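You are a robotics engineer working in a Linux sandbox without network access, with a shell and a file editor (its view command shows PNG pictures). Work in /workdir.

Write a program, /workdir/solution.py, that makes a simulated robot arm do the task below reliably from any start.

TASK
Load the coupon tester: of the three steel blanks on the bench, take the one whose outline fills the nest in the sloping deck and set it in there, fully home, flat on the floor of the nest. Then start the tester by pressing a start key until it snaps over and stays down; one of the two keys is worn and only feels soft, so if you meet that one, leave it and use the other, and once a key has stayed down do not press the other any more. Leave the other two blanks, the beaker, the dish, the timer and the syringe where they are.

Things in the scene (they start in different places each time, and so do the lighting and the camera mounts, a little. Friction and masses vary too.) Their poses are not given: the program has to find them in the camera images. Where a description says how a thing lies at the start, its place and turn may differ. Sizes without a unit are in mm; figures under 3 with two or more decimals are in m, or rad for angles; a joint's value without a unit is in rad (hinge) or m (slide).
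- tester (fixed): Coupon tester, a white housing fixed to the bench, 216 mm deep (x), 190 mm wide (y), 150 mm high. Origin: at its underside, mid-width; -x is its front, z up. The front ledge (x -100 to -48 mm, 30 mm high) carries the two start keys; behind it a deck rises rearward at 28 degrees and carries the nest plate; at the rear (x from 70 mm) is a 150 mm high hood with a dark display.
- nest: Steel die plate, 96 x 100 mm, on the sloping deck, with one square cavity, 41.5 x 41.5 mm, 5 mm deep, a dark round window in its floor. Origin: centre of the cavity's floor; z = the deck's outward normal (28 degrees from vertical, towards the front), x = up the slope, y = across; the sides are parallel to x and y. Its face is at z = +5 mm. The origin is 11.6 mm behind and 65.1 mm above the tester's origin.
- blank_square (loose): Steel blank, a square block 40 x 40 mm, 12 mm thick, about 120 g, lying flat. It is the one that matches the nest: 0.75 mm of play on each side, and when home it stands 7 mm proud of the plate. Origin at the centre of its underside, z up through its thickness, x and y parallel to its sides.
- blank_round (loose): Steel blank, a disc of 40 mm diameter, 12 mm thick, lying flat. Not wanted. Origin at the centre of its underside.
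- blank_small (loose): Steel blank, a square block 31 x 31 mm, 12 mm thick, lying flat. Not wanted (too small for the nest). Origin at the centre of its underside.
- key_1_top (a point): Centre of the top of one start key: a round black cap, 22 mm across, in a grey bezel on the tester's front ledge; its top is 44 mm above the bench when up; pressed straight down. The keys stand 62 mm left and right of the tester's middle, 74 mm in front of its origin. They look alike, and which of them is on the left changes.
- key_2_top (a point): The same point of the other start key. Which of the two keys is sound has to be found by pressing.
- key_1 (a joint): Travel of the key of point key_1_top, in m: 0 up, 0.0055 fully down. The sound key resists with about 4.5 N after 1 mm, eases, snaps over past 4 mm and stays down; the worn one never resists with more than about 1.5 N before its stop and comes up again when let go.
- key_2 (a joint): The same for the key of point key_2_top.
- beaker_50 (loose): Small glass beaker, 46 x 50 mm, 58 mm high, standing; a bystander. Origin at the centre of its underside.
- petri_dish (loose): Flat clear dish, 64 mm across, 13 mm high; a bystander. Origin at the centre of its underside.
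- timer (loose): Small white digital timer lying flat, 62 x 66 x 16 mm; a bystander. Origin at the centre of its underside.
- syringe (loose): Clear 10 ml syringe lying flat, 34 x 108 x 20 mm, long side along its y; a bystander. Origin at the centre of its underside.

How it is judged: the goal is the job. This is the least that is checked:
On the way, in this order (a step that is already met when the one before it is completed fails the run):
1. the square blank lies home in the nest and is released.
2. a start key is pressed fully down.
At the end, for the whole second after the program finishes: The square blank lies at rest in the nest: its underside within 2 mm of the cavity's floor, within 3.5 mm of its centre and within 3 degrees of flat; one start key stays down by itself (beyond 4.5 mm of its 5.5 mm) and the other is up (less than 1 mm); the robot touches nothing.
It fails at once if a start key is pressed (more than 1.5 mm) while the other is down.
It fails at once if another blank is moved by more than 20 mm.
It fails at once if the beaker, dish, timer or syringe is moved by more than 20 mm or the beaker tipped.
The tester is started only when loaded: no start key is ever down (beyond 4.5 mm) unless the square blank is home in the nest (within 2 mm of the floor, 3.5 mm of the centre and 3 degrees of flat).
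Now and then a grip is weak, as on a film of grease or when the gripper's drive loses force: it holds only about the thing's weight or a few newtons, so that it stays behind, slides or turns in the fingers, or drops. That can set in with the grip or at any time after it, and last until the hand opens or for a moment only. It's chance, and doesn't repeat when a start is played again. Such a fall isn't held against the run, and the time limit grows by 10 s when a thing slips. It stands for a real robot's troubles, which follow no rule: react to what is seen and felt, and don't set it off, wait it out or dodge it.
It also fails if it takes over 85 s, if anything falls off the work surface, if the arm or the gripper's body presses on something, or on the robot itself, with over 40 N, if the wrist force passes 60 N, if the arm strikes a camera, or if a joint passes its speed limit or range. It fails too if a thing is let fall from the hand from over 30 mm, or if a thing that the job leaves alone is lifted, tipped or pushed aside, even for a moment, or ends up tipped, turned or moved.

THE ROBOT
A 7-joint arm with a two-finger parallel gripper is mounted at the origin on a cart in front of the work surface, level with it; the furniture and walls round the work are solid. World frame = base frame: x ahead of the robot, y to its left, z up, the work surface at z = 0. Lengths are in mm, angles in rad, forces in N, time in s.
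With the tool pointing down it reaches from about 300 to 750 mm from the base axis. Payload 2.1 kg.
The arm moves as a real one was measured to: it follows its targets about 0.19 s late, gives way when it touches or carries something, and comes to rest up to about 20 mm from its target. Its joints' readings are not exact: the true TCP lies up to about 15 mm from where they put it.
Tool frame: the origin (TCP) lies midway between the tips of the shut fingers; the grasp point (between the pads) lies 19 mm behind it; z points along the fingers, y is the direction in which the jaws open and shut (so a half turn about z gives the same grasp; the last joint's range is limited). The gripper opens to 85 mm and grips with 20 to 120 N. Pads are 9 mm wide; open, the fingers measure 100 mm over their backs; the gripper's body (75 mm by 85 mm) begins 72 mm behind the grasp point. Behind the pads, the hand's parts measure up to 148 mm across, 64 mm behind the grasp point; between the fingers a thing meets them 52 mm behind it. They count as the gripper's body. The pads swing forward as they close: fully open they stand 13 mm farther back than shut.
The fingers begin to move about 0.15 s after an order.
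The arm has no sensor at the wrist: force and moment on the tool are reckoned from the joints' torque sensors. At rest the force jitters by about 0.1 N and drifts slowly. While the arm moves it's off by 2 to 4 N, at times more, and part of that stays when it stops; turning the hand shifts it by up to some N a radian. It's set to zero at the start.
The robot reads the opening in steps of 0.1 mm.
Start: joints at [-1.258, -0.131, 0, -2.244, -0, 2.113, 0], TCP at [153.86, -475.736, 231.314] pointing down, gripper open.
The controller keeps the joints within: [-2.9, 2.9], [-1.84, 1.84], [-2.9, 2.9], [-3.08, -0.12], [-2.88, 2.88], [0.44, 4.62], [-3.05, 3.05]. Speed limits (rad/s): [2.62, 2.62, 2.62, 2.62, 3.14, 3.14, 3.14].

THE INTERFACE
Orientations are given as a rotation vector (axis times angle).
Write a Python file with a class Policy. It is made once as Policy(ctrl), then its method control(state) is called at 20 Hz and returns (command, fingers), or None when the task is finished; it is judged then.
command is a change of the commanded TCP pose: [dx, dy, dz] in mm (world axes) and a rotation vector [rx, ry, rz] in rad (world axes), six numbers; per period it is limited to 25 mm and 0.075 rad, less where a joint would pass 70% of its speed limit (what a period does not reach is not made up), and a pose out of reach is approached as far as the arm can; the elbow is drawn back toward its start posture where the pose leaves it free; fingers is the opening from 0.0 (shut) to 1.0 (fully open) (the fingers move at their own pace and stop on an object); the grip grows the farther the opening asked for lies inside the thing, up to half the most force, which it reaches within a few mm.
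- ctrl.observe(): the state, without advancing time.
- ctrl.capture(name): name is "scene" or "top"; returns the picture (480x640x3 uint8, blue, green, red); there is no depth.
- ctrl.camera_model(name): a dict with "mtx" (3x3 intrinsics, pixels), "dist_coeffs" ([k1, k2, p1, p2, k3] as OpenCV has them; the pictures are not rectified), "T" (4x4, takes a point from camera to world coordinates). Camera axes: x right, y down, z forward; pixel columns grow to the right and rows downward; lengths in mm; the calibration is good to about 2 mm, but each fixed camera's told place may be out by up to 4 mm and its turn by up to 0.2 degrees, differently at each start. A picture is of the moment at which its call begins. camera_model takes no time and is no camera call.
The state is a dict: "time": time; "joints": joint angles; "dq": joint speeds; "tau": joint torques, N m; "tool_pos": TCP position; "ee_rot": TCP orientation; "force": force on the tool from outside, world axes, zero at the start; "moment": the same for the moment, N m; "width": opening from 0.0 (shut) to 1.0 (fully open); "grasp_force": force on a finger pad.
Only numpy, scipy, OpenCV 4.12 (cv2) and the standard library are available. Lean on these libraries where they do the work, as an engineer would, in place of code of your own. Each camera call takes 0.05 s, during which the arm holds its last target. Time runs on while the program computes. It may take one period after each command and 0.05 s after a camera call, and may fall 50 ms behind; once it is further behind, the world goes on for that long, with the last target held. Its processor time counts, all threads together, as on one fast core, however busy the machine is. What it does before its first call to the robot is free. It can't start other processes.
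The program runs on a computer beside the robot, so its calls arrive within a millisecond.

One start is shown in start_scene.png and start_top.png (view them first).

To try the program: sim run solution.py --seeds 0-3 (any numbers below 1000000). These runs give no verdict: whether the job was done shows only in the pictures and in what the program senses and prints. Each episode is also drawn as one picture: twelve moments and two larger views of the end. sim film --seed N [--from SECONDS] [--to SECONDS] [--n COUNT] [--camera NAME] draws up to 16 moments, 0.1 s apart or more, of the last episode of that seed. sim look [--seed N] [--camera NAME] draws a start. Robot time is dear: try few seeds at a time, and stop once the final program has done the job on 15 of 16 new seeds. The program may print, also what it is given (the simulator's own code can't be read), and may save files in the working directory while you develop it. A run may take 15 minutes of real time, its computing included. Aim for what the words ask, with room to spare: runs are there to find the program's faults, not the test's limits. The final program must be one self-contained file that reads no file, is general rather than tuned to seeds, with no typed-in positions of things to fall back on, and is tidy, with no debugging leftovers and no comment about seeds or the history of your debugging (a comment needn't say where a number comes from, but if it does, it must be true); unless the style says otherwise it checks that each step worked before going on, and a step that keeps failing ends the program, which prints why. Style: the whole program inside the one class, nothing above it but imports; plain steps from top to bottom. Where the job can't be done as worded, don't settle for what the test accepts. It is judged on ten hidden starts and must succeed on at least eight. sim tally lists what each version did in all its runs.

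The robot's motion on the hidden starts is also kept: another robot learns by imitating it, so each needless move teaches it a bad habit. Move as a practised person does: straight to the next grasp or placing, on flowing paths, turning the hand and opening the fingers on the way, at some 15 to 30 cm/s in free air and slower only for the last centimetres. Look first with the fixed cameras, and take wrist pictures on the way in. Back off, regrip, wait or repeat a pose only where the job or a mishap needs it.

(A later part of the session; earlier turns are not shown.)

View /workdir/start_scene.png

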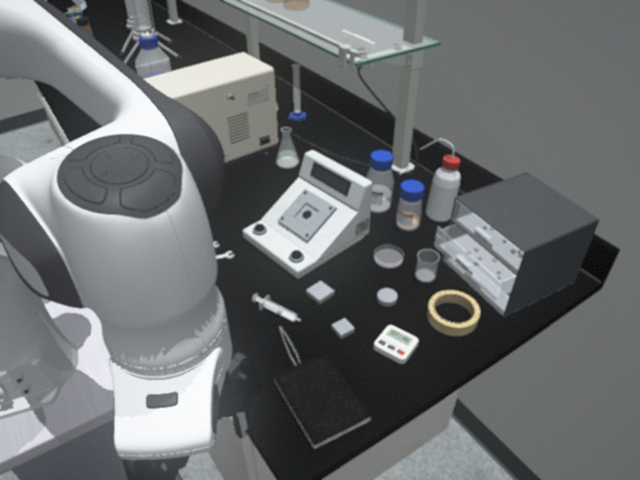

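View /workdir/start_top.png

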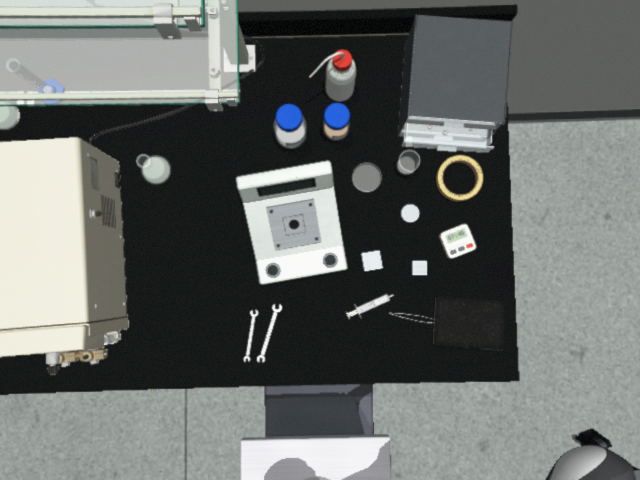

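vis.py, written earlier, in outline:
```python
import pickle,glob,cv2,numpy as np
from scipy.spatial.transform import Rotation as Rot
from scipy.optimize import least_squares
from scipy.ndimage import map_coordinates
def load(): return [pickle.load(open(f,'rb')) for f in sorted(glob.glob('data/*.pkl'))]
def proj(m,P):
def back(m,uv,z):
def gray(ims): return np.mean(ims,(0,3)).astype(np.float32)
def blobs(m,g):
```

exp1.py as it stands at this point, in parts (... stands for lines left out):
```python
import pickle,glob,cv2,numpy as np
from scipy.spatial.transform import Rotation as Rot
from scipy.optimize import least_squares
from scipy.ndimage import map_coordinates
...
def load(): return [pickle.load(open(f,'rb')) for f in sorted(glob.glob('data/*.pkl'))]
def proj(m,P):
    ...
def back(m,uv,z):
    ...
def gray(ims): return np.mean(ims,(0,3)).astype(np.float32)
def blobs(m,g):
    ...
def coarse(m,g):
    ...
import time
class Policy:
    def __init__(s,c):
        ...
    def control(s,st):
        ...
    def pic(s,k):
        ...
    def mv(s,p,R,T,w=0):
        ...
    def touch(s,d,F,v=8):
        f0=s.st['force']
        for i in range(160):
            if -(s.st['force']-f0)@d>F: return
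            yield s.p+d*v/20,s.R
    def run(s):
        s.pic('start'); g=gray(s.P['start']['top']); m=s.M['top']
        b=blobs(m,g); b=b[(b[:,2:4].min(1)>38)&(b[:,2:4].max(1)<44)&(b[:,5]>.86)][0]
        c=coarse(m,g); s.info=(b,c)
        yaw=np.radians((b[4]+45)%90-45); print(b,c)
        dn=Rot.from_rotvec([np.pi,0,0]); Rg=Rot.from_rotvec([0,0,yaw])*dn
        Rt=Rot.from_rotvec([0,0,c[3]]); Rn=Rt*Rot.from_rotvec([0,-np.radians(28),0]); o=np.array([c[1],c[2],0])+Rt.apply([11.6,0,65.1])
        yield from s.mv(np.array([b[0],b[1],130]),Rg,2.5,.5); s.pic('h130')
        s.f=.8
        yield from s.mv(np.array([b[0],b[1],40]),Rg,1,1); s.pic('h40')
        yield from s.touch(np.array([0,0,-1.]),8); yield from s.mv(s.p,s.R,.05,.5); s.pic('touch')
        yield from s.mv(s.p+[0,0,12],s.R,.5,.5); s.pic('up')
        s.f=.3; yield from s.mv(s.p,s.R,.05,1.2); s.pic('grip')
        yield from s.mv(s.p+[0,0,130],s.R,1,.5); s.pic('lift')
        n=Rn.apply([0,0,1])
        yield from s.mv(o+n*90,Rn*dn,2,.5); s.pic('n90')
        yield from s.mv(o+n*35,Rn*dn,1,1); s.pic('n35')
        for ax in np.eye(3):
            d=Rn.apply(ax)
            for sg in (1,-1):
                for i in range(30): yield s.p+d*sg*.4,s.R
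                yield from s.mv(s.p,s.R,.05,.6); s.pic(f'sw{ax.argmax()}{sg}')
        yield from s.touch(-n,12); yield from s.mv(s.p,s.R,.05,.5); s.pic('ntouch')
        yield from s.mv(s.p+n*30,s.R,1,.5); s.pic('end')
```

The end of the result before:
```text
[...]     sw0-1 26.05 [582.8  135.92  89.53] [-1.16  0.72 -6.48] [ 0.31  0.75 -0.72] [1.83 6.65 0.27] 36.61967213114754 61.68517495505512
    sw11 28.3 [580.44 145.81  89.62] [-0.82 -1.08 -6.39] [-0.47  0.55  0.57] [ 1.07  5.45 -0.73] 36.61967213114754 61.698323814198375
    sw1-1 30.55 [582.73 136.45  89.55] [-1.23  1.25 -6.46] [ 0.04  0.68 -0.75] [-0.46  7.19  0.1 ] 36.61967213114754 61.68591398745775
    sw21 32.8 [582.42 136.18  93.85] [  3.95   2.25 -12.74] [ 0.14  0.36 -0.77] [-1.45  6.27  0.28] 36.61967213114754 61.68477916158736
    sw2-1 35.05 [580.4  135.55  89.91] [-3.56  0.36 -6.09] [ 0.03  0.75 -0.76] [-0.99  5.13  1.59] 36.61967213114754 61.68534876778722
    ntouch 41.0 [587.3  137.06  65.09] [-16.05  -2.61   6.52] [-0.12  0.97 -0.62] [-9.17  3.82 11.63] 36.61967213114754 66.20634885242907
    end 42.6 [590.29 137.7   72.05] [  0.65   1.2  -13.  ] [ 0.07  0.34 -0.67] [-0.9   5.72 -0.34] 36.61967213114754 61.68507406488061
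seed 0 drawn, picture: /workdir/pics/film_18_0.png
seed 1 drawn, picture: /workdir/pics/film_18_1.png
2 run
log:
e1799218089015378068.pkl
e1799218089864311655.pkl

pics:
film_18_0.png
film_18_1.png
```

```bash
cd /workdir; cat > v1.py <<'E'
from vis import *
import sys
for k,f in enumerate(sorted(glob.glob('log/e*.pkl'))[:2]):
    L,P,M,info=pickle.load(open(f,'rb'))
    rows=[]
    for n in ('scene','top'):
        r=[]
        for key in ['h130','h40','touch','grip','lift','n90','n35','ntouch']:
            uv=proj(M[n],P[key]['st']['tool_pos']); u,v=uv.round().astype(int)
            im=np.pad(P[key][n][0],((60,60),(60,60),(0,0)))[v-10:v+100,u+5:u+115]
            im=(255*(im/255.)**.6).astype(np.uint8)
            im=cv2.resize(im,None,fx=4,fy=4,interpolation=cv2.INTER_CUBIC); cv2.circle(im,(222,282),3,(0,0,255),-1)
            r.append(im)
        rows+= [np.hstack(r[:4]),np.hstack(r[4:])]
    cv2.imwrite(f'z{k}.png',np.vstack(rows))
E
python3 v1.py; python3 -c "import matplotlib"
```

View /workdir/pics/film_18_0.png

View /workdir/z0.png

View /workdir/z1.png

```text
Traceback (most recent call last):
  File "<string>", line 1, in <module>
    import matplotlib
ModuleNotFoundError: No module named 'matplotlib'
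```

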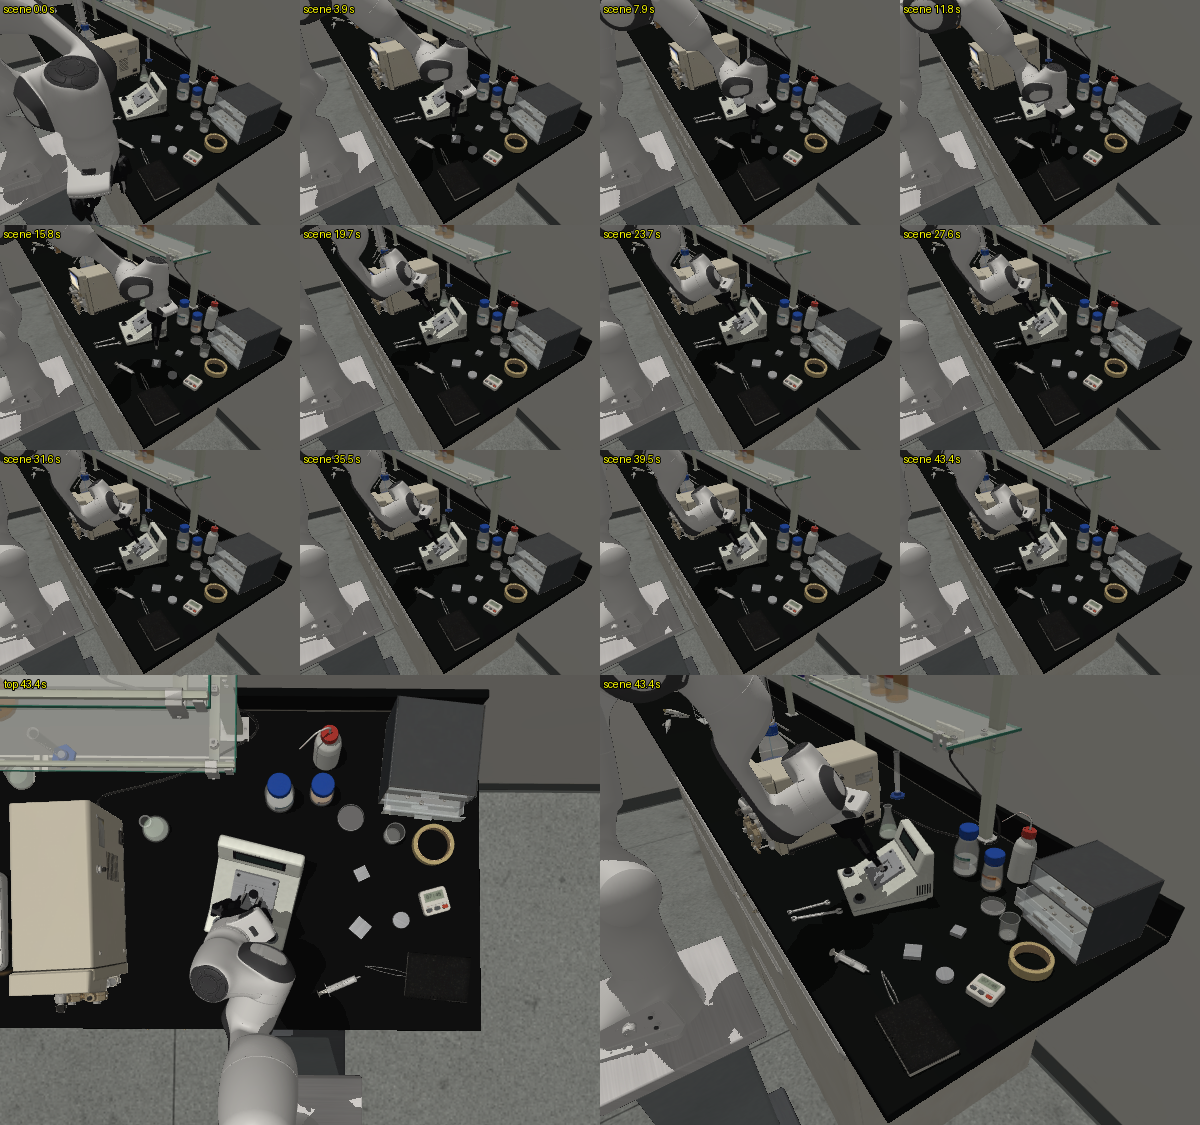

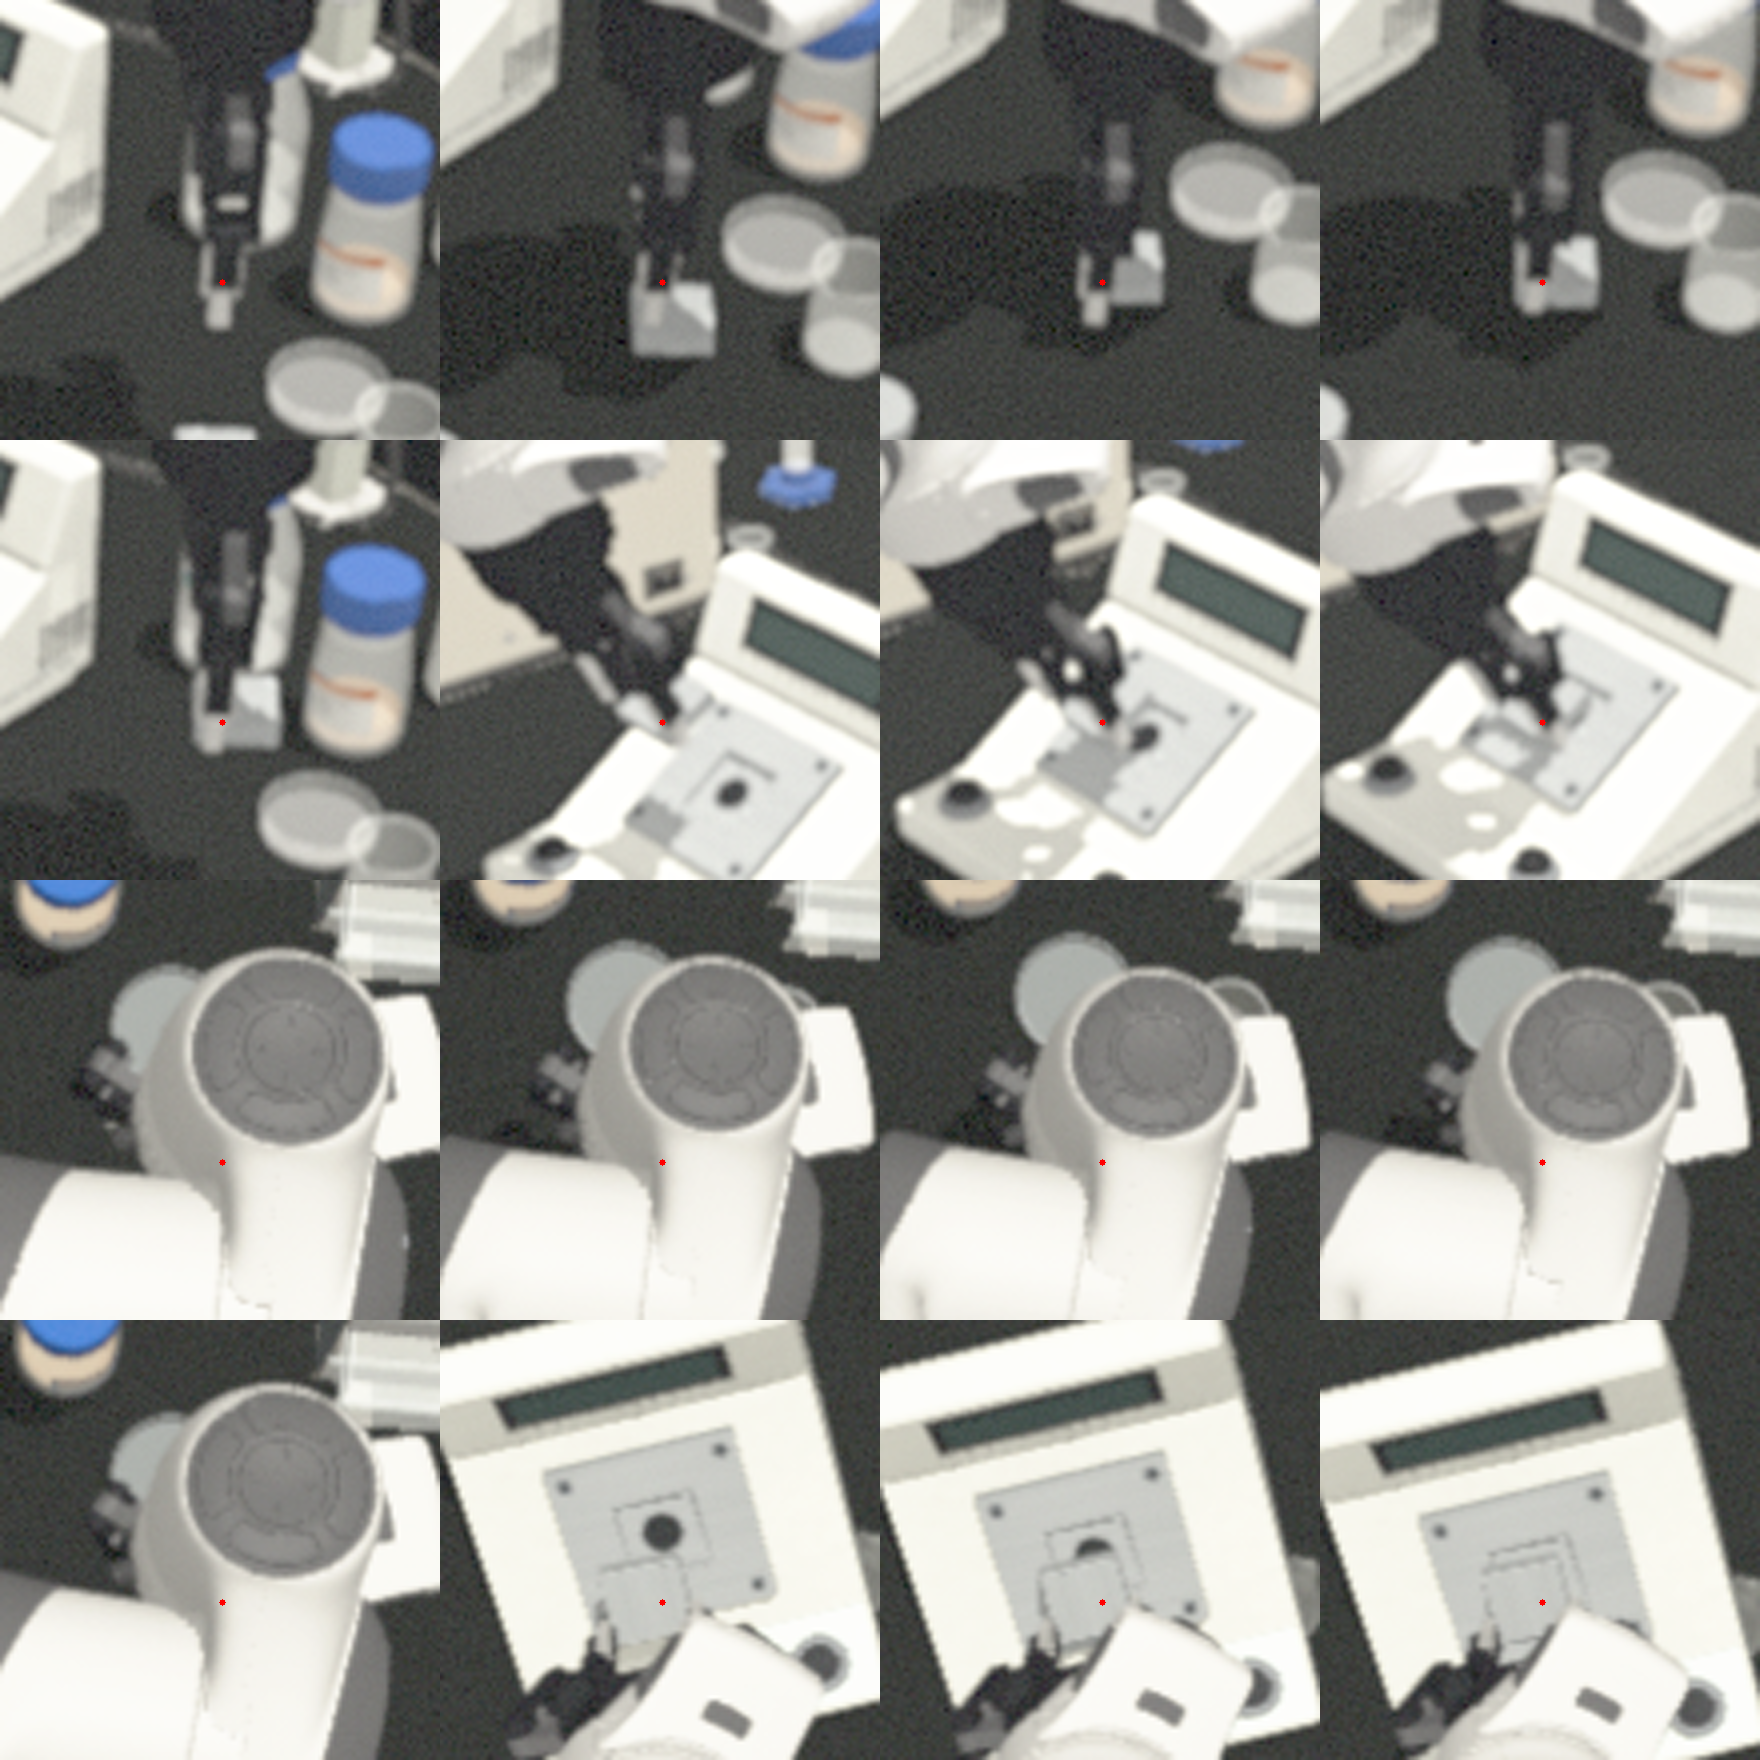

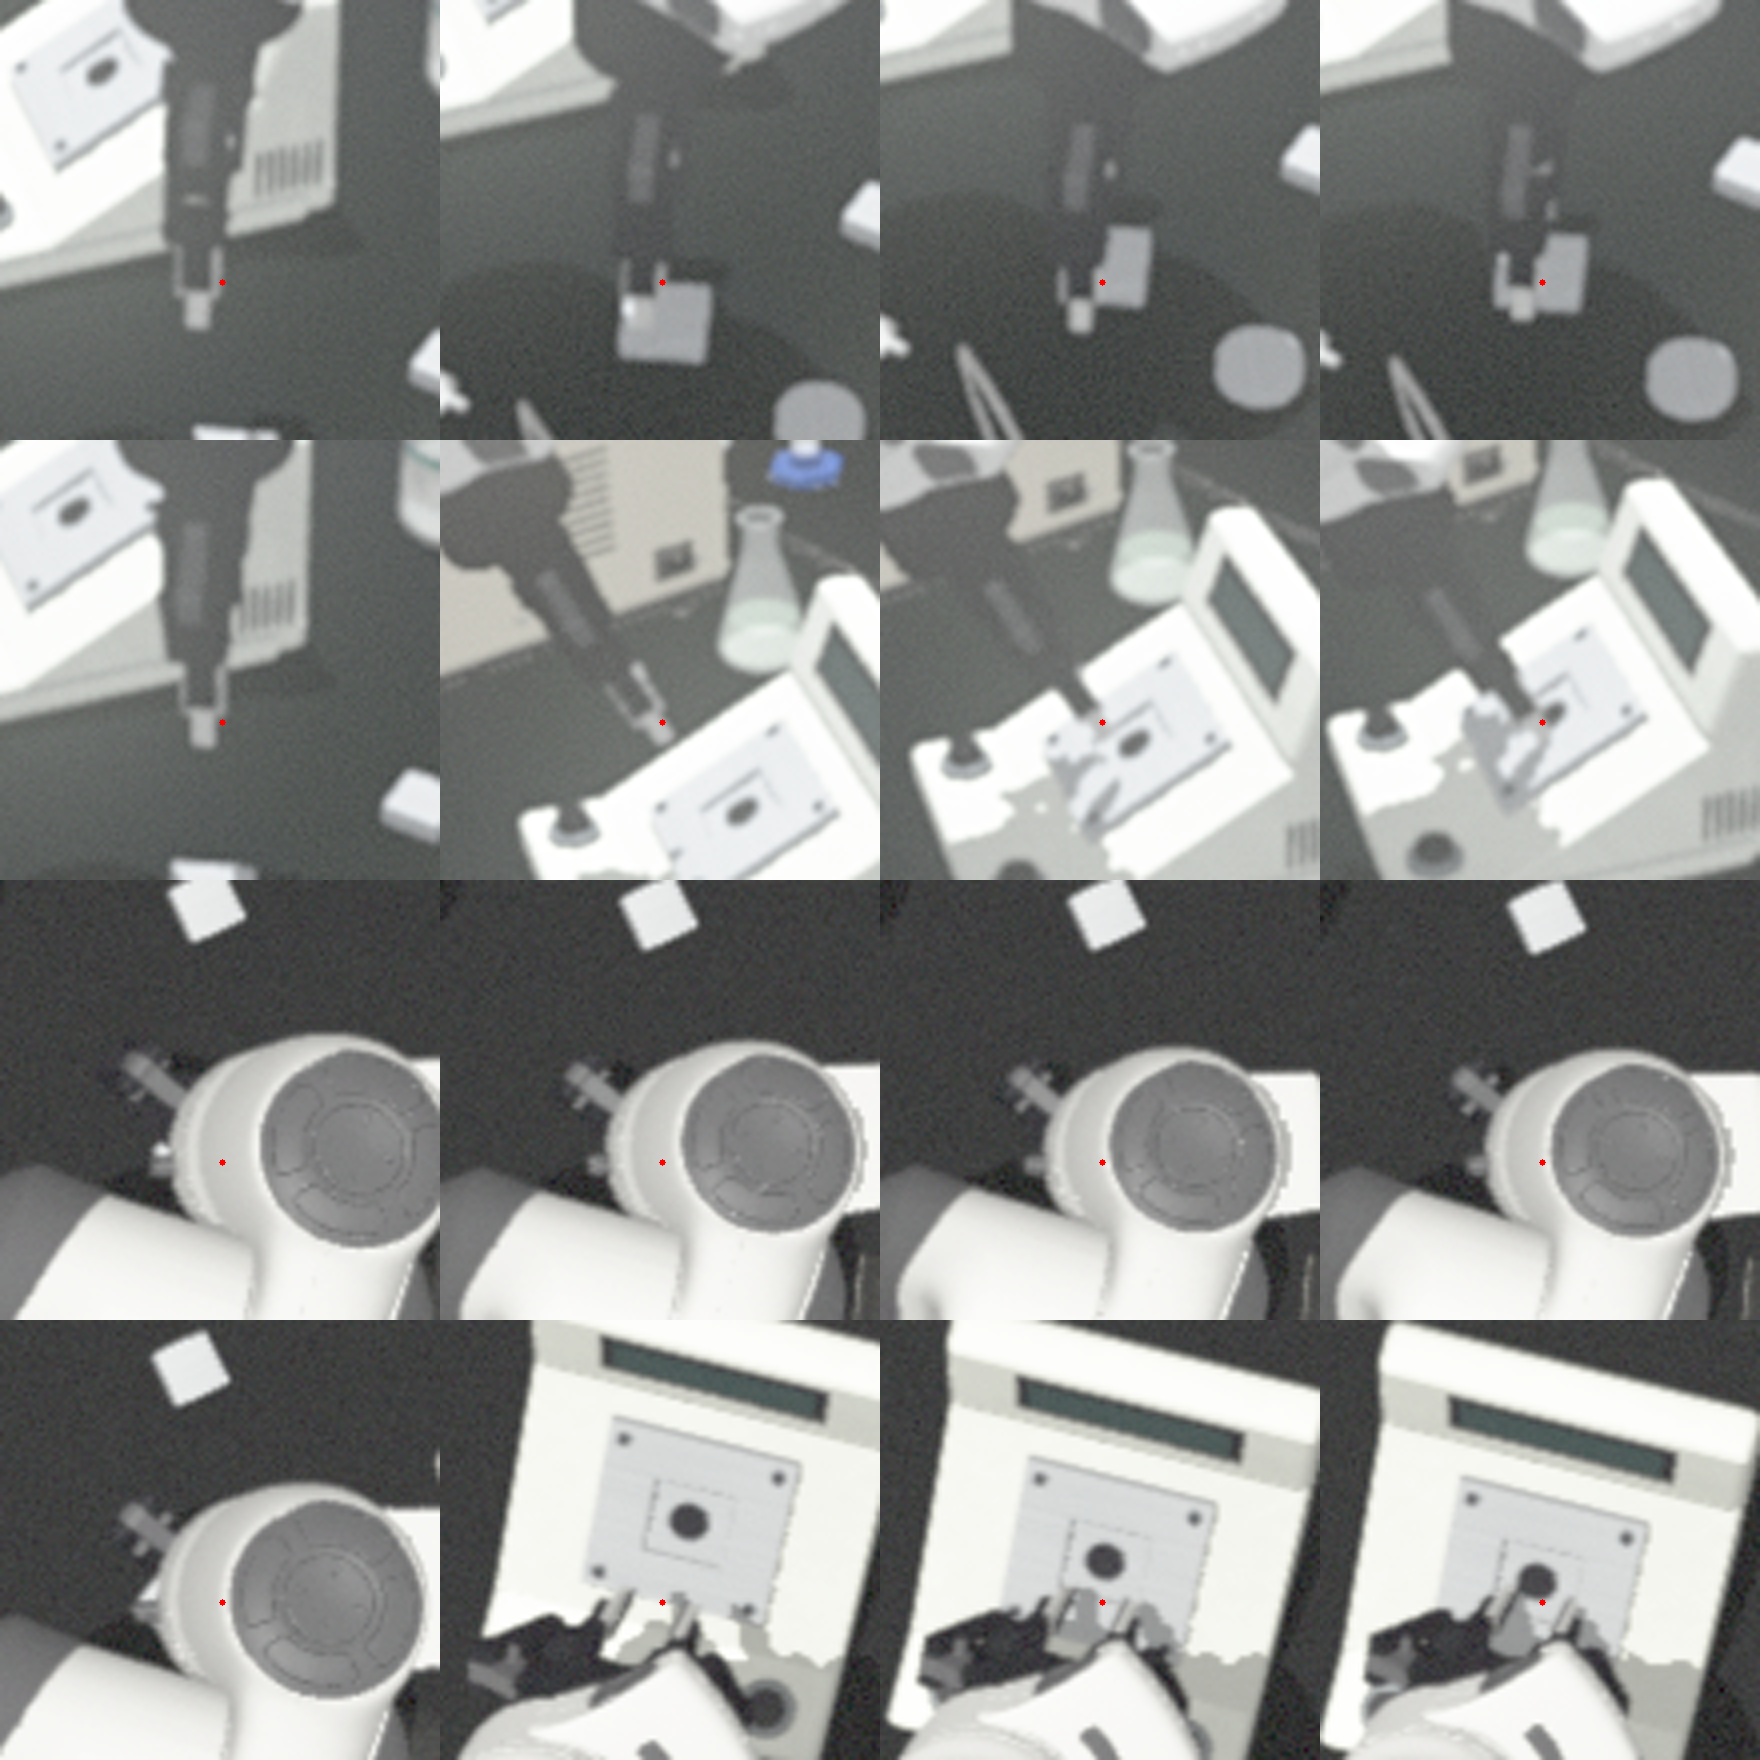

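```bash
cd /workdir; cat > plot.py <<'E'
import numpy as np,cv2
def plot(fn,t,panels,W=1700,H=230):
    ims=[]
    for name,Y in panels:
        Y=np.array(Y,float).reshape(len(t),-1); im=np.full((H,W,3),255,np.uint8)
        lo,hi=np.nanmin(Y),np.nanmax(Y); hi+=1e-6
        X=lambda a:(50+(np.array(a)-t[0])/(t[-1]-t[0])*(W-60)); Z=lambda a:H-10-(a-lo)/(hi-lo)*(H-20)
        st=10**np.floor(np.log10((hi-lo)/2)); st*= 2 if (hi-lo)/st>10 else 1
        for v in np.arange(np.ceil(lo/st)*st,hi,st):
            cv2.line(im,(50,int(Z(v))),(W,int(Z(v))),(225,)*3); cv2.putText(im,f'{v:.4g}',(2,int(Z(v))+4),0,.4,(0,0,0))
        for s in range(int(np.ceil(t[0])),int(t[-1])+1):
            cv2.line(im,(int(X(s)),0),(int(X(s)),H),(225,)*3); cv2.putText(im,str(s),(int(X(s)),H-2),0,.4,(0,0,0))
        for k,c in zip(range(Y.shape[1]),[(0,0,255),(0,160,0),(255,0,0),(0,0,0),(200,0,200),(0,160,200),(160,160,0)]):
            cv2.polylines(im,[np.c_[X(t),Z(Y[:,k])].astype(np.int32)],False,c,1,cv2.LINE_AA)
        cv2.putText(im,name,(60,14),0,.5,(0,0,0)); ims.append(im)
    cv2.imwrite(fn,np.vstack(ims))
E
cat > v2.py <<'E'
from vis import *; from plot import plot
L,P,M,info=pickle.load(open(sorted(glob.glob('log/e*.pkl'))[0],'rb'))
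A={k:np.array([l[k] for l in L]) for k in L[0]}
t=A['time']
plot('z.png',t,[('pos-cmd',np.clip(A['tool_pos']-A['cp'],-20,20)),('rot',np.clip(np.degrees((Rot.from_rotvec(A['ee_rot'])*Rot.from_rotvec(A['cr']).inv()).as_rotvec()),-3,3)),('F',A['force']),('M',A['moment']),('v',np.clip(np.gradient(A['tool_pos'],t,axis=0),-20,20)),('grip',np.c_[A['width']*85,A['grasp_force']])])
E
python3 v2.py
python3 - <<'E'
v=open('exp1.py').read().split("    def run(s):")[0].replace("log/e","log/h")
open('exp2.py','w').write(v+'''    def run(s):
        s.info=None; s.pic('start'); T=s.M['scene']['T']
        p=T[:3,3]+T[:3,2]*420+T[:3,1]*70
        z=T[:3,1]; y=-T[:3,0]; R0=Rot.from_matrix(np.c_[np.cross(y,z),y,z]); print(p)
        yield from s.mv(p,R0,2.5,.3); print(s.st['joints'])
        for a in (0,45,90):
            yield from s.mv(p,R0*Rot.from_rotvec([0,0,np.radians(a)]),1,.3); print(s.st['joints'])
            for f in (.8,40/85,0):
                s.f=f; yield from s.mv(s.p,s.R,.05,1); s.pic(f'{a}_{f:.2f}')
            s.f=.8
''')
E
sim run exp2.py --seeds 0
```

View /workdir/z.png

```text
seed 0: ran (18.45 s)
  peaks (forces smoothed over 0.04 s; joint_speed as a share of its limit): {'wrist_N': 0.61, 'joint_speed': 0.43}
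  printed:
    start 0.0 [ 153.73 -475.34  228.82] [-0.13  0.4  -2.5 ] [0. 0. 0.] [0. 0. 0.] 85.0099531615925 0.0
    [ 248.78 -513.49  420.36]
    [-1.25 -0.21  0.37 -2.02 -0.6   1.97  1.43]
    [-1.17 -0.2   0.3  -2.02 -0.62  1.96  1.44]
    0_0.80 5.25 [ 249.84 -511.07  412.05] [ 1.06  2.41 -8.31] [ 0.47 -0.42  1.31] [ 2.34 -3.56 -4.5 ] 68.007962529274 0.0
    0_0.47 6.4 [ 249.89 -511.05  411.98] [ 1.11  2.43 -8.38] [ 0.49 -0.43  1.32] [ 2.68 -3.48 -4.63] 39.961943793911004 0.0
    0_0.00 7.55 [ 249.94 -511.03  411.93] [ 1.16  2.45 -8.43] [ 0.51 -0.44  1.32] [ 2.59 -3.04 -4.61] 0.0 0.0
    [-1.07 -0.19  0.21 -2.01 -0.64  1.94  2.23]
    45_0.80 10.0 [ 249.29 -510.99  411.68] [ 0.51  2.5  -8.68] [ 0.76 -0.19  1.26] [ 1.93 -8.54 -1.35] 68.007962529274 0.0
    45_0.47 11.15 [ 249.48 -510.83  411.65] [ 0.7   2.66 -8.71] [ 0.77 -0.19  1.26] [ 2.25 -7.64 -1.13] 39.961943793911004 0.0
    45_0.00 12.3 [ 249.5  -510.82  411.62] [ 0.72  2.67 -8.74] [ 0.77 -0.2   1.26] [ 2.25 -7.51 -1.4 ] 0.0 0.0
    [-1.08 -0.19  0.23 -2.   -0.64  1.94  3.01]
    90_0.80 14.75 [ 248.78 -511.79  412.43] [ 0.    1.7  -7.93] [0.69 0.4  1.38] [ 0.48 -9.13  0.4 ] 68.007962529274 0.0
    90_0.47 15.9 [ 248.78 -511.8   412.44] [-0.    1.69 -7.92] [0.69 0.4  1.37] [ 0.55 -9.43  0.52] 39.961943793911004 0.0
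    90_0.00 17.05 [ 248.79 -511.8   412.44] [ 0.01  1.69 -7.92] [0.69 0.4  1.38] [ 0.62 -9.42  0.62] 0.0 0.0
seed 0 drawn, picture: /workdir/pics/film_19_0.png
1 run
```

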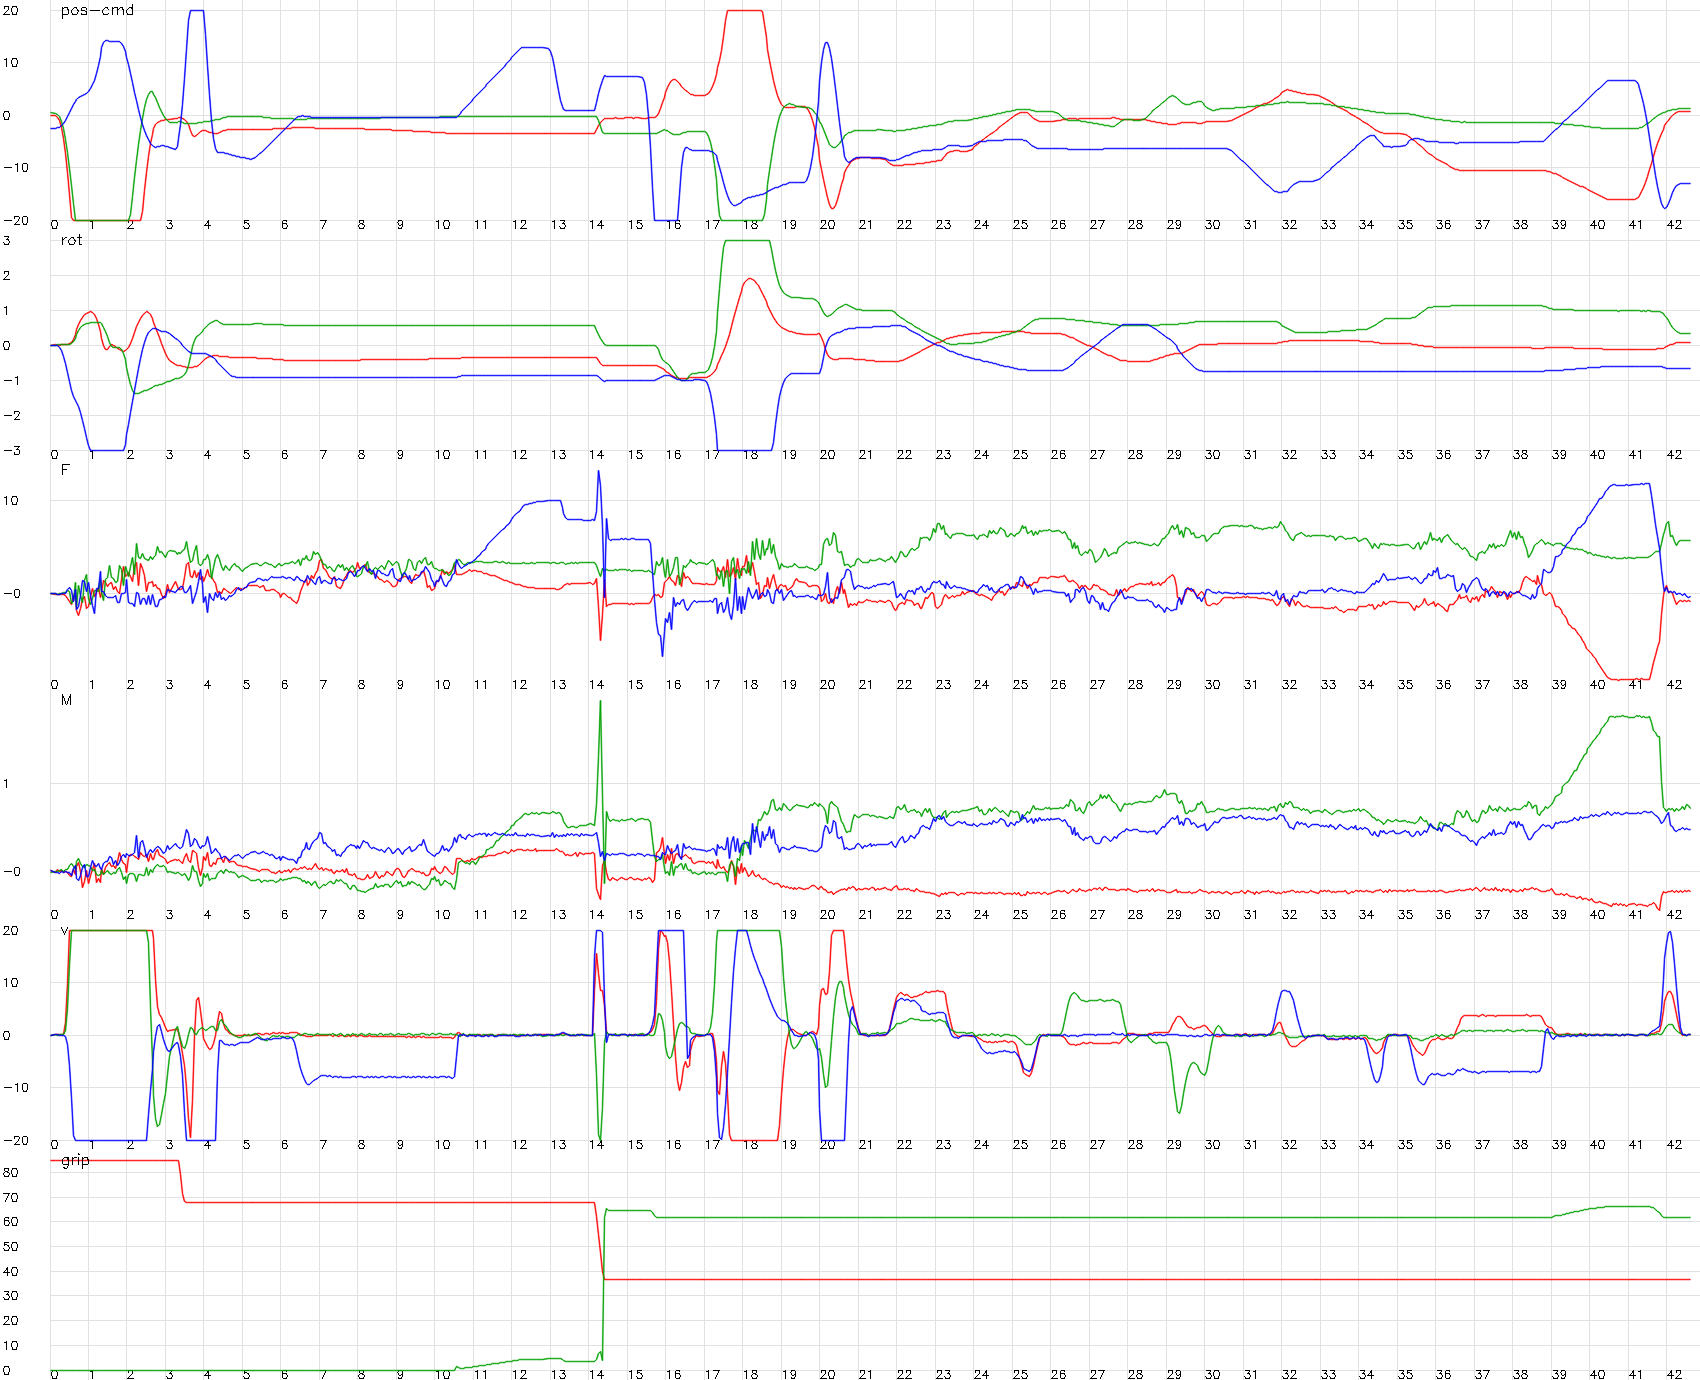

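```bash
cd /workdir; cat > v3.py <<'E'
from vis import *
L,P,M,info=pickle.load(open(sorted(glob.glob('log/h*.pkl'))[0],'rb'))
m=M['scene']; rows=[]
for a in (0,45,90):
    r=[]
    for f in ('0.80','0.47','0.00'):
        d=P[f'{a}_{f}']; st=d['st']; R=Rot.from_rotvec(st['ee_rot'])*Rot.from_rotvec([0,0,-np.radians(a)])
        u,v=np.meshgrid(np.arange(-75,75,.25),np.arange(-130,20,.25))
        Q=R.apply(np.stack([u*0,-u,v],-1).reshape(-1,3))+st['tool_pos']
        uv=proj(m,Q).reshape(600,600,2).astype(np.float32)
        im=cv2.remap(d['scene'][0],uv[...,0],uv[...,1],cv2.INTER_CUBIC); im=(255*(im/255.)**.6).astype(np.uint8)
        for x in range(-70,71,10):
            for z in range(-120,11,10): cv2.circle(im,((x+75)*4,(z+130)*4),3 if x==z==0 else 1,(0,0,255),-1)
        r.append(im)
    rows.append(np.hstack(r))
cv2.imwrite('z.png',np.vstack(rows))
E
python3 v3.py
```

View /workdir/z.png

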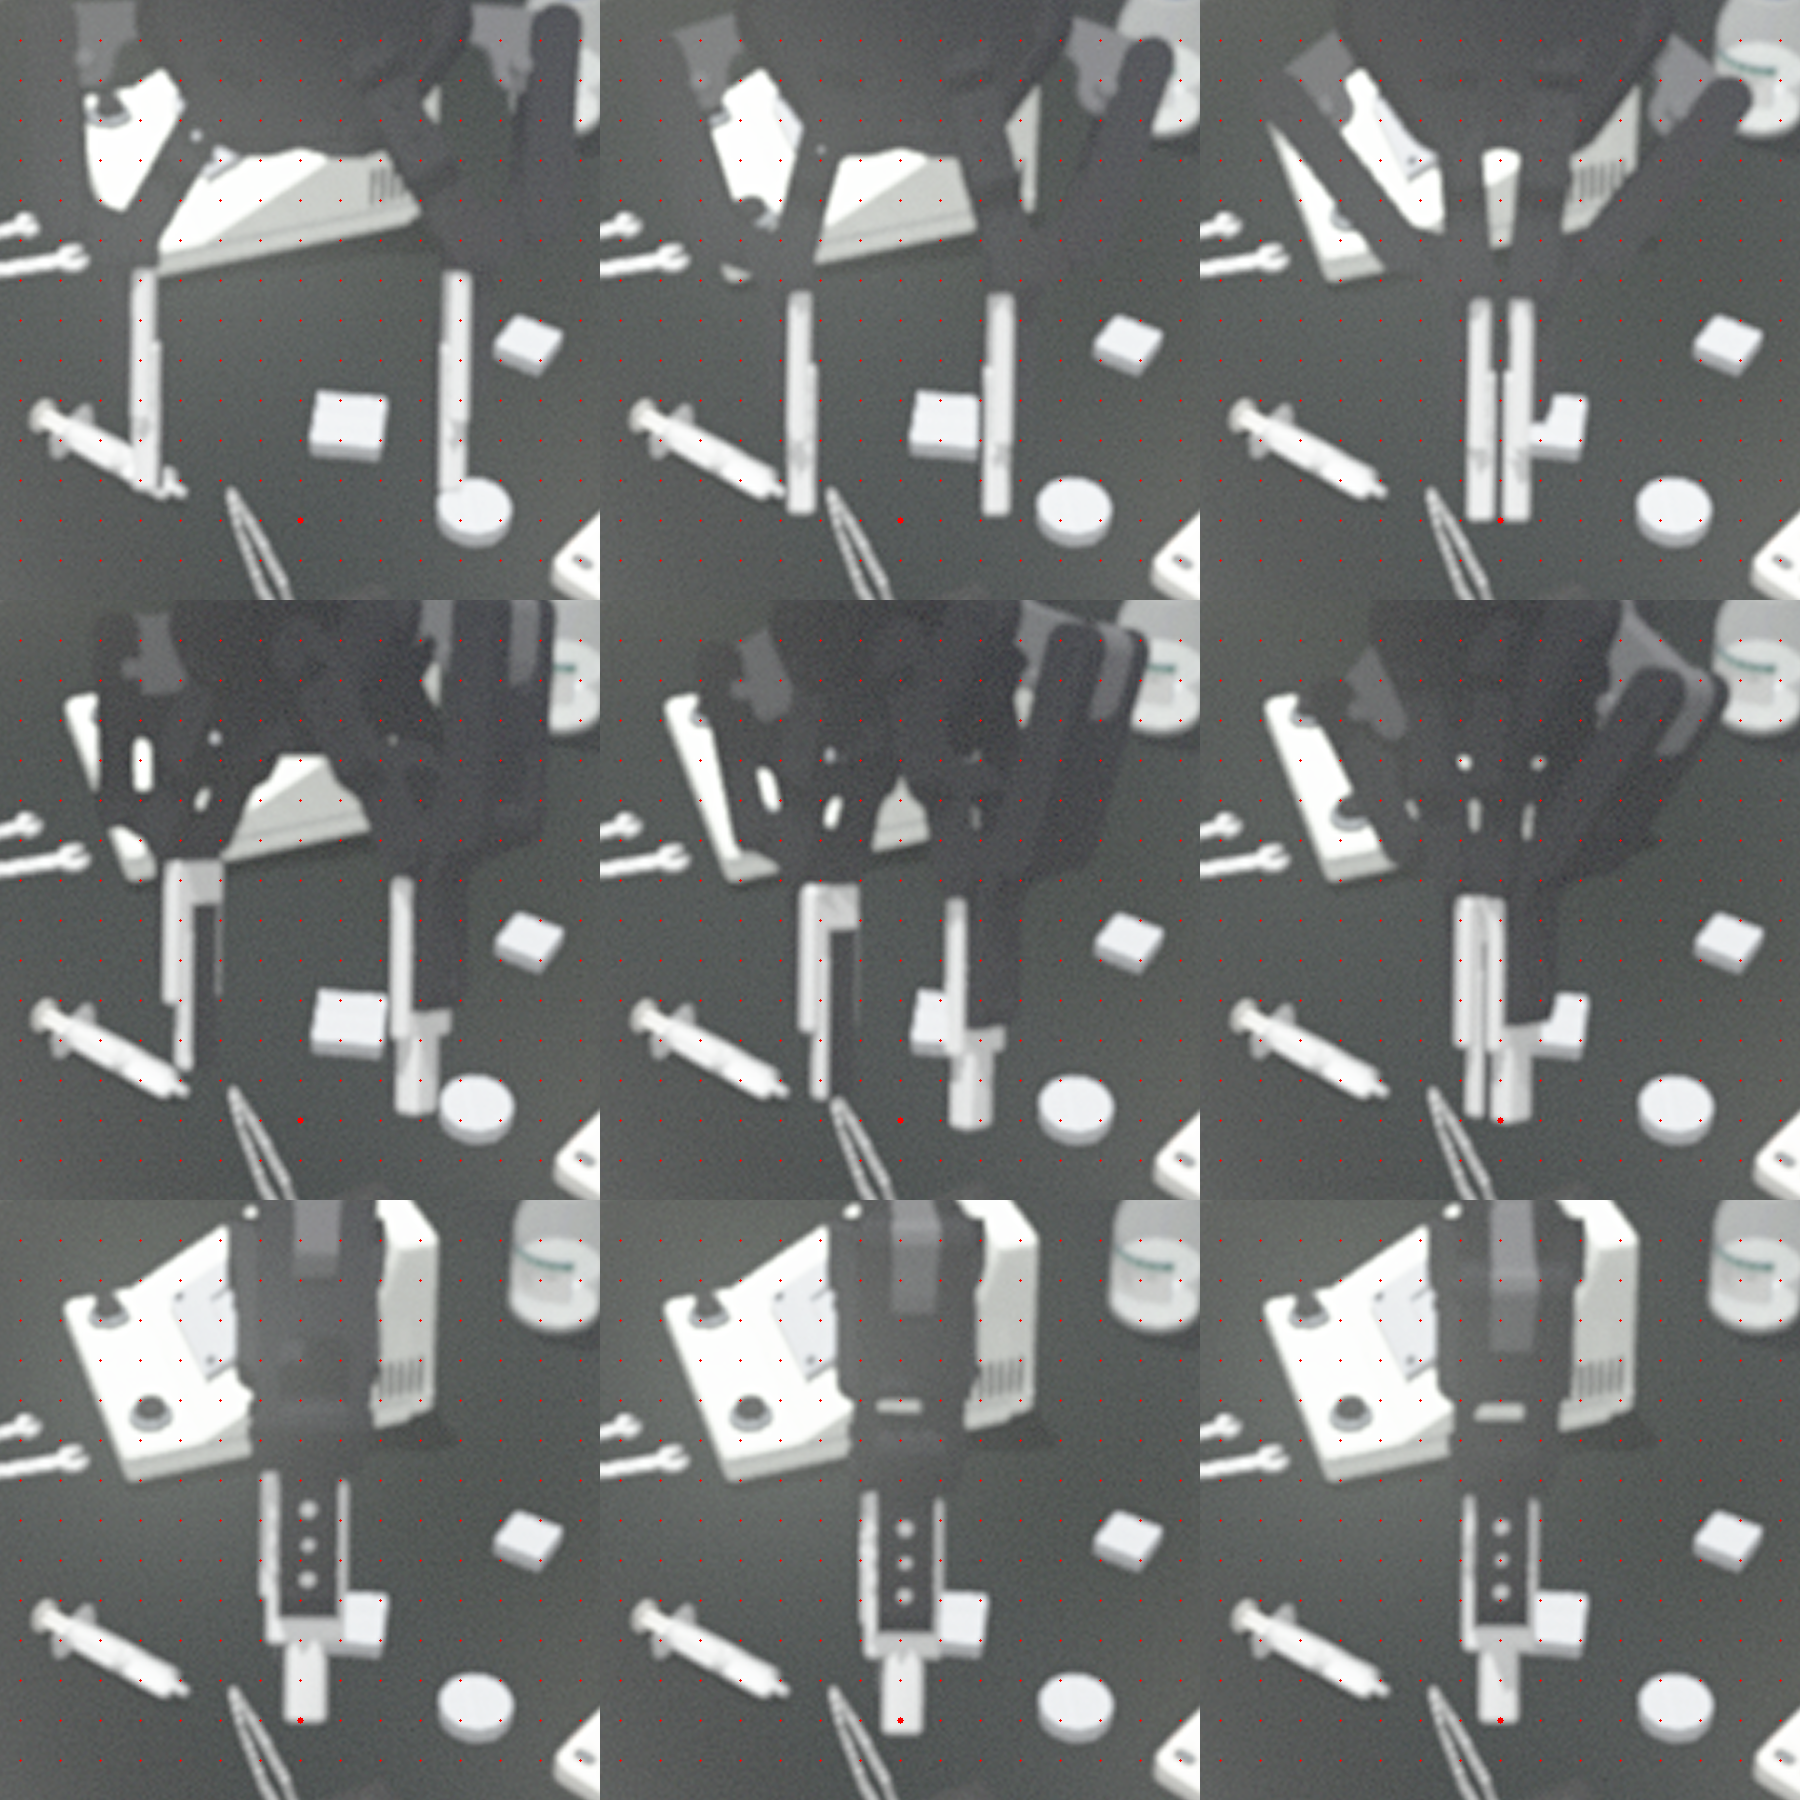

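```bash
cd /workdir; cat > b1.py <<'E'
from vis import *
D=load()
TILT=Rot.from_rotvec([0,-np.radians(28),0])
def spots(zs=5.5,zk=41,zw=0,sx=39,sy=41):
    n=TILT.apply([[0,0,zw],[sx,sy,zs],[sx,-sy,zs],[-sx,sy,zs],[-sx,-sy,zs]])+[11.6,0,65.1]
    return np.vstack([n,[[-74,62,zk],[-74,-62,zk]]])
RAD=[11,4,4,4,4,11,11]
def place(P,t): return Rot.from_rotvec([0,0,t[2]]).apply(P)+[t[0],t[1],0]
def find(m,g,t):
    P=place(spots(),t); uv=proj(m,P)
    bh=cv2.morphologyEx(g,cv2.MORPH_BLACKHAT,np.ones((15,15)))
    sh=np.mgrid[-9:10,-9:10].reshape(2,-1).T
    q=uv[None]+sh[:,None]
    sc=map_coordinates(cv2.GaussianBlur(bh,(0,0),1),[q[...,1],q[...,0]],order=1)
    uv=q[np.sqrt(sc).sum(1).argmax()]
    out=[]
    for p,r,X in zip(uv,RAD,P):
        r=r*m['mtx'][0,0]/np.linalg.norm(X-m['T'][:3,3])+1
        for _ in range(4):
            w=cv2.getRectSubPix(g,(17,17),tuple(p)); y,x=np.mgrid[-8:9,-8:9]; ins=np.hypot(x,y)<=r
            lo=w[ins].min(); hi=np.percentile(w[np.hypot(x,y)<=r+2],80)
            k=np.clip(lo+(.35 if r>4.5 and X[2]<45 else .7)*(hi-lo)-w,0,None)*ins
            p=p+[(k*x).sum()/k.sum(),(k*y).sum()/k.sum()]
        out.append(p)
    return np.array(out)
def adj(m,c):
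    T=m['T'].copy(); T[:3,3]+=c[:3]; T[:3,:3]=Rot.from_rotvec(c[3:]).as_matrix()@T[:3,:3]; return dict(m,T=T)
if __name__=='__main__':
  O=[]
  for d in D:
    t=np.array(coarse(d['top_m'],gray(d['top']))[1:])
    O.append((t,[find(d[n+'_m'],gray(d[n]),t) for n in('top','scene')]))
  for G in [(5.5,41,0),(5.5,42,0),(6,42,0),(5.5,40,0),(5,41,0)]:
    Rs=[];X=[]
    for d,(t,uv) in zip(D,O):
        def f(x):
            P=place(spots(*G),x[:3])
            return np.r_[(proj(adj(d['top_m'],x[3:9]),P)-uv[0]).ravel()/.2,(proj(adj(d['scene_m'],x[9:]),P)-uv[1]).ravel()/.2,x[3:]/np.tile([2.3]*3+[.002]*3,2)]
        r=least_squares(f,np.r_[t,np.zeros(12)],loss='soft_l1'); Rs.append(r.fun[:28]*.2); X.append(np.r_[r.x[:2]-t[:2],np.degrees(r.x[2]-t[2]),r.x[3:]])
    print(G,'\n',np.median(Rs,0),'\n',np.std(Rs,0))
  print(np.array(X))
E
python3 b1.py
```

```text
(5.5, 41, 0) 
 [-0.   -0.04 -0.03  0.03 -0.03 -0.03 -0.01 -0.02 -0.01  0.01  0.01  0.05  0.11  0.07  0.1   0.32  0.   -0.02 -0.13 -0.07 -0.06  0.06 -0.06 -0.01  0.61  2.26 -0.02 -0.68] 
 [0.08 0.07 0.06 0.1  0.05 0.09 0.12 0.1  0.16 0.08 0.36 0.17 0.31 0.23 0.09 0.14 0.13 0.07 0.15 0.19 0.68 0.15 0.22 0.25 4.06 1.82 0.13 0.24]
(5.5, 42, 0) 
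 [ 0.01 -0.04 -0.03  0.04 -0.03 -0.04  0.   -0.01  0.01 -0.   -0.03  0.04  0.11  0.05  0.11  0.33 -0.01 -0.01 -0.11 -0.06 -0.06  0.06 -0.05  0.02  0.58  1.92 -0.03 -1.04] 
 [0.08 0.07 0.06 0.1  0.05 0.09 0.12 0.1  0.16 0.08 0.37 0.17 0.31 0.22 0.09 0.14 0.13 0.07 0.15 0.19 0.67 0.16 0.22 0.25 4.07 1.82 0.12 0.25]
(6, 42, 0) 
 [ 0.04 -0.09 -0.04  0.06 -0.02 -0.01 -0.02  0.02  0.01  0.04 -0.04 -0.01  0.11  0.01  0.17  0.45 -0.02 -0.02 -0.14 -0.06 -0.1   0.06 -0.1   0.01  0.65  2.03  0.01 -0.9 ] 
 [0.09 0.07 0.06 0.1  0.05 0.09 0.12 0.1  0.16 0.08 0.36 0.17 0.31 0.22 0.09 0.14 0.13 0.07 0.15 0.19 0.67 0.16 0.22 0.25 4.07 1.83 0.13 0.24]
(5.5, 40, 0) 
 [-0.01 -0.04 -0.02  0.02 -0.03 -0.03 -0.03 -0.03 -0.02  0.02  0.05  0.06  0.11  0.1   0.1   0.32  0.01 -0.04 -0.14 -0.08 -0.06  0.03 -0.07 -0.02  0.63  2.59 -0.03 -0.33] 
 [0.08 0.07 0.06 0.1  0.06 0.09 0.12 0.11 0.16 0.08 0.35 0.17 0.3  0.23 0.08 0.13 0.13 0.07 0.15 0.2  0.68 0.13 0.22 0.27 4.06 1.82 0.13 0.21]
(5, 41, 0) 
 [-0.02  0.02 -0.01  0.01 -0.04 -0.06  0.01 -0.06 -0.   -0.03  0.01  0.1   0.1   0.11  0.04  0.2   0.02 -0.   -0.1  -0.05 -0.03  0.07 -0.02  0.    0.54  2.15 -0.07 -0.81] 
 [0.07 0.06 0.05 0.1  0.05 0.09 0.12 0.1  0.16 0.08 0.36 0.17 0.31 0.23 0.08 0.13 0.13 0.07 0.14 0.2  0.68 0.15 0.22 0.25 4.06 1.82 0.12 0.24]
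[[ 1.7  -3.17 -0.17  0.74 -1.2   0.52 -0.   -0.    0.   -0.74  1.2   0.02  0.    0.    0.  ]
 [-2.27 -1.12  0.21 -0.75 -0.98  0.35 -0.    0.    0.    0.75  0.98 -1.13 -0.   -0.   -0.  ]
 [-1.12  1.65  0.18  0.01  0.59  0.52  0.    0.    0.   -0.01 -0.59  0.84  0.    0.   -0.  ]
 [-2.89  1.36  0.51 -1.13 -0.82 -0.18 -0.    0.    0.    1.13  0.82 -0.16 -0.   -0.   -0.  ]
 [-0.65 -3.29  0.12 -0.24 -1.58  2.96 -0.    0.    0.    0.24  1.58 -0.25 -0.    0.   -0.  ]
 [-0.37 -1.31  0.16 -0.16 -0.8   2.03 -0.    0.    0.    0.16  0.8  -0.77 -0.    0.   -0.  ]
 [-0.21  0.51  0.09 -0.23  0.25 -1.58  0.    0.    0.    0.23 -0.25 -1.51 -0.    0.   -0.  ]
 [-2.7  -2.01 -0.09 -0.94 -0.93  1.03 -0.    0.   -0.    0.94  0.93 -0.34 -0.   -0.   -0.  ]
 [ 0.79 -2.19  0.15  0.53 -1.    0.3  -0.   -0.    0.   -0.53  1.   -1.06 -0.    0.    0.  ]
 [-3.7   1.29  0.21 -1.76  0.28 -0.45  0.    0.    0.    1.76 -0.28 -0.77 -0.   -0.   -0.  ]
 [ 0.01 -1.73  0.06  0.07 -0.58  0.85 -0.   -0.    0.   -0.07  0.58 -2.33 -0.    0.   -0.  ]
 [ 0.99  1.24  0.11 -0.18 -0.22 -0.51 -0.    0.   -0.    0.18  0.22 -0.48  0.    0.    0.  ]
 [-1.46 -8.3  -0.09 -0.52 -2.29  0.47 -0.    0.    0.    0.52  2.29 -0.28 -0.    0.   -0.  ]
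 [-2.27 -1.25 -0.05 -0.75 -0.51  0.61 -0.    0.    0.    0.75  0.51 -0.56 -0.    0.   -0.  ]
 [-0.33  0.28  0.01  0.43 -0.09  1.62 -0.   -0.   -0.   -0.43  0.09 -0.03 -0.    0.    0.  ]
 [-0.4  -9.24 -0.1  -0.21 -2.02 -0.5  -0.01  0.    0.    0.21  2.02 -1.41 -0.    0.    0.  ]]
```

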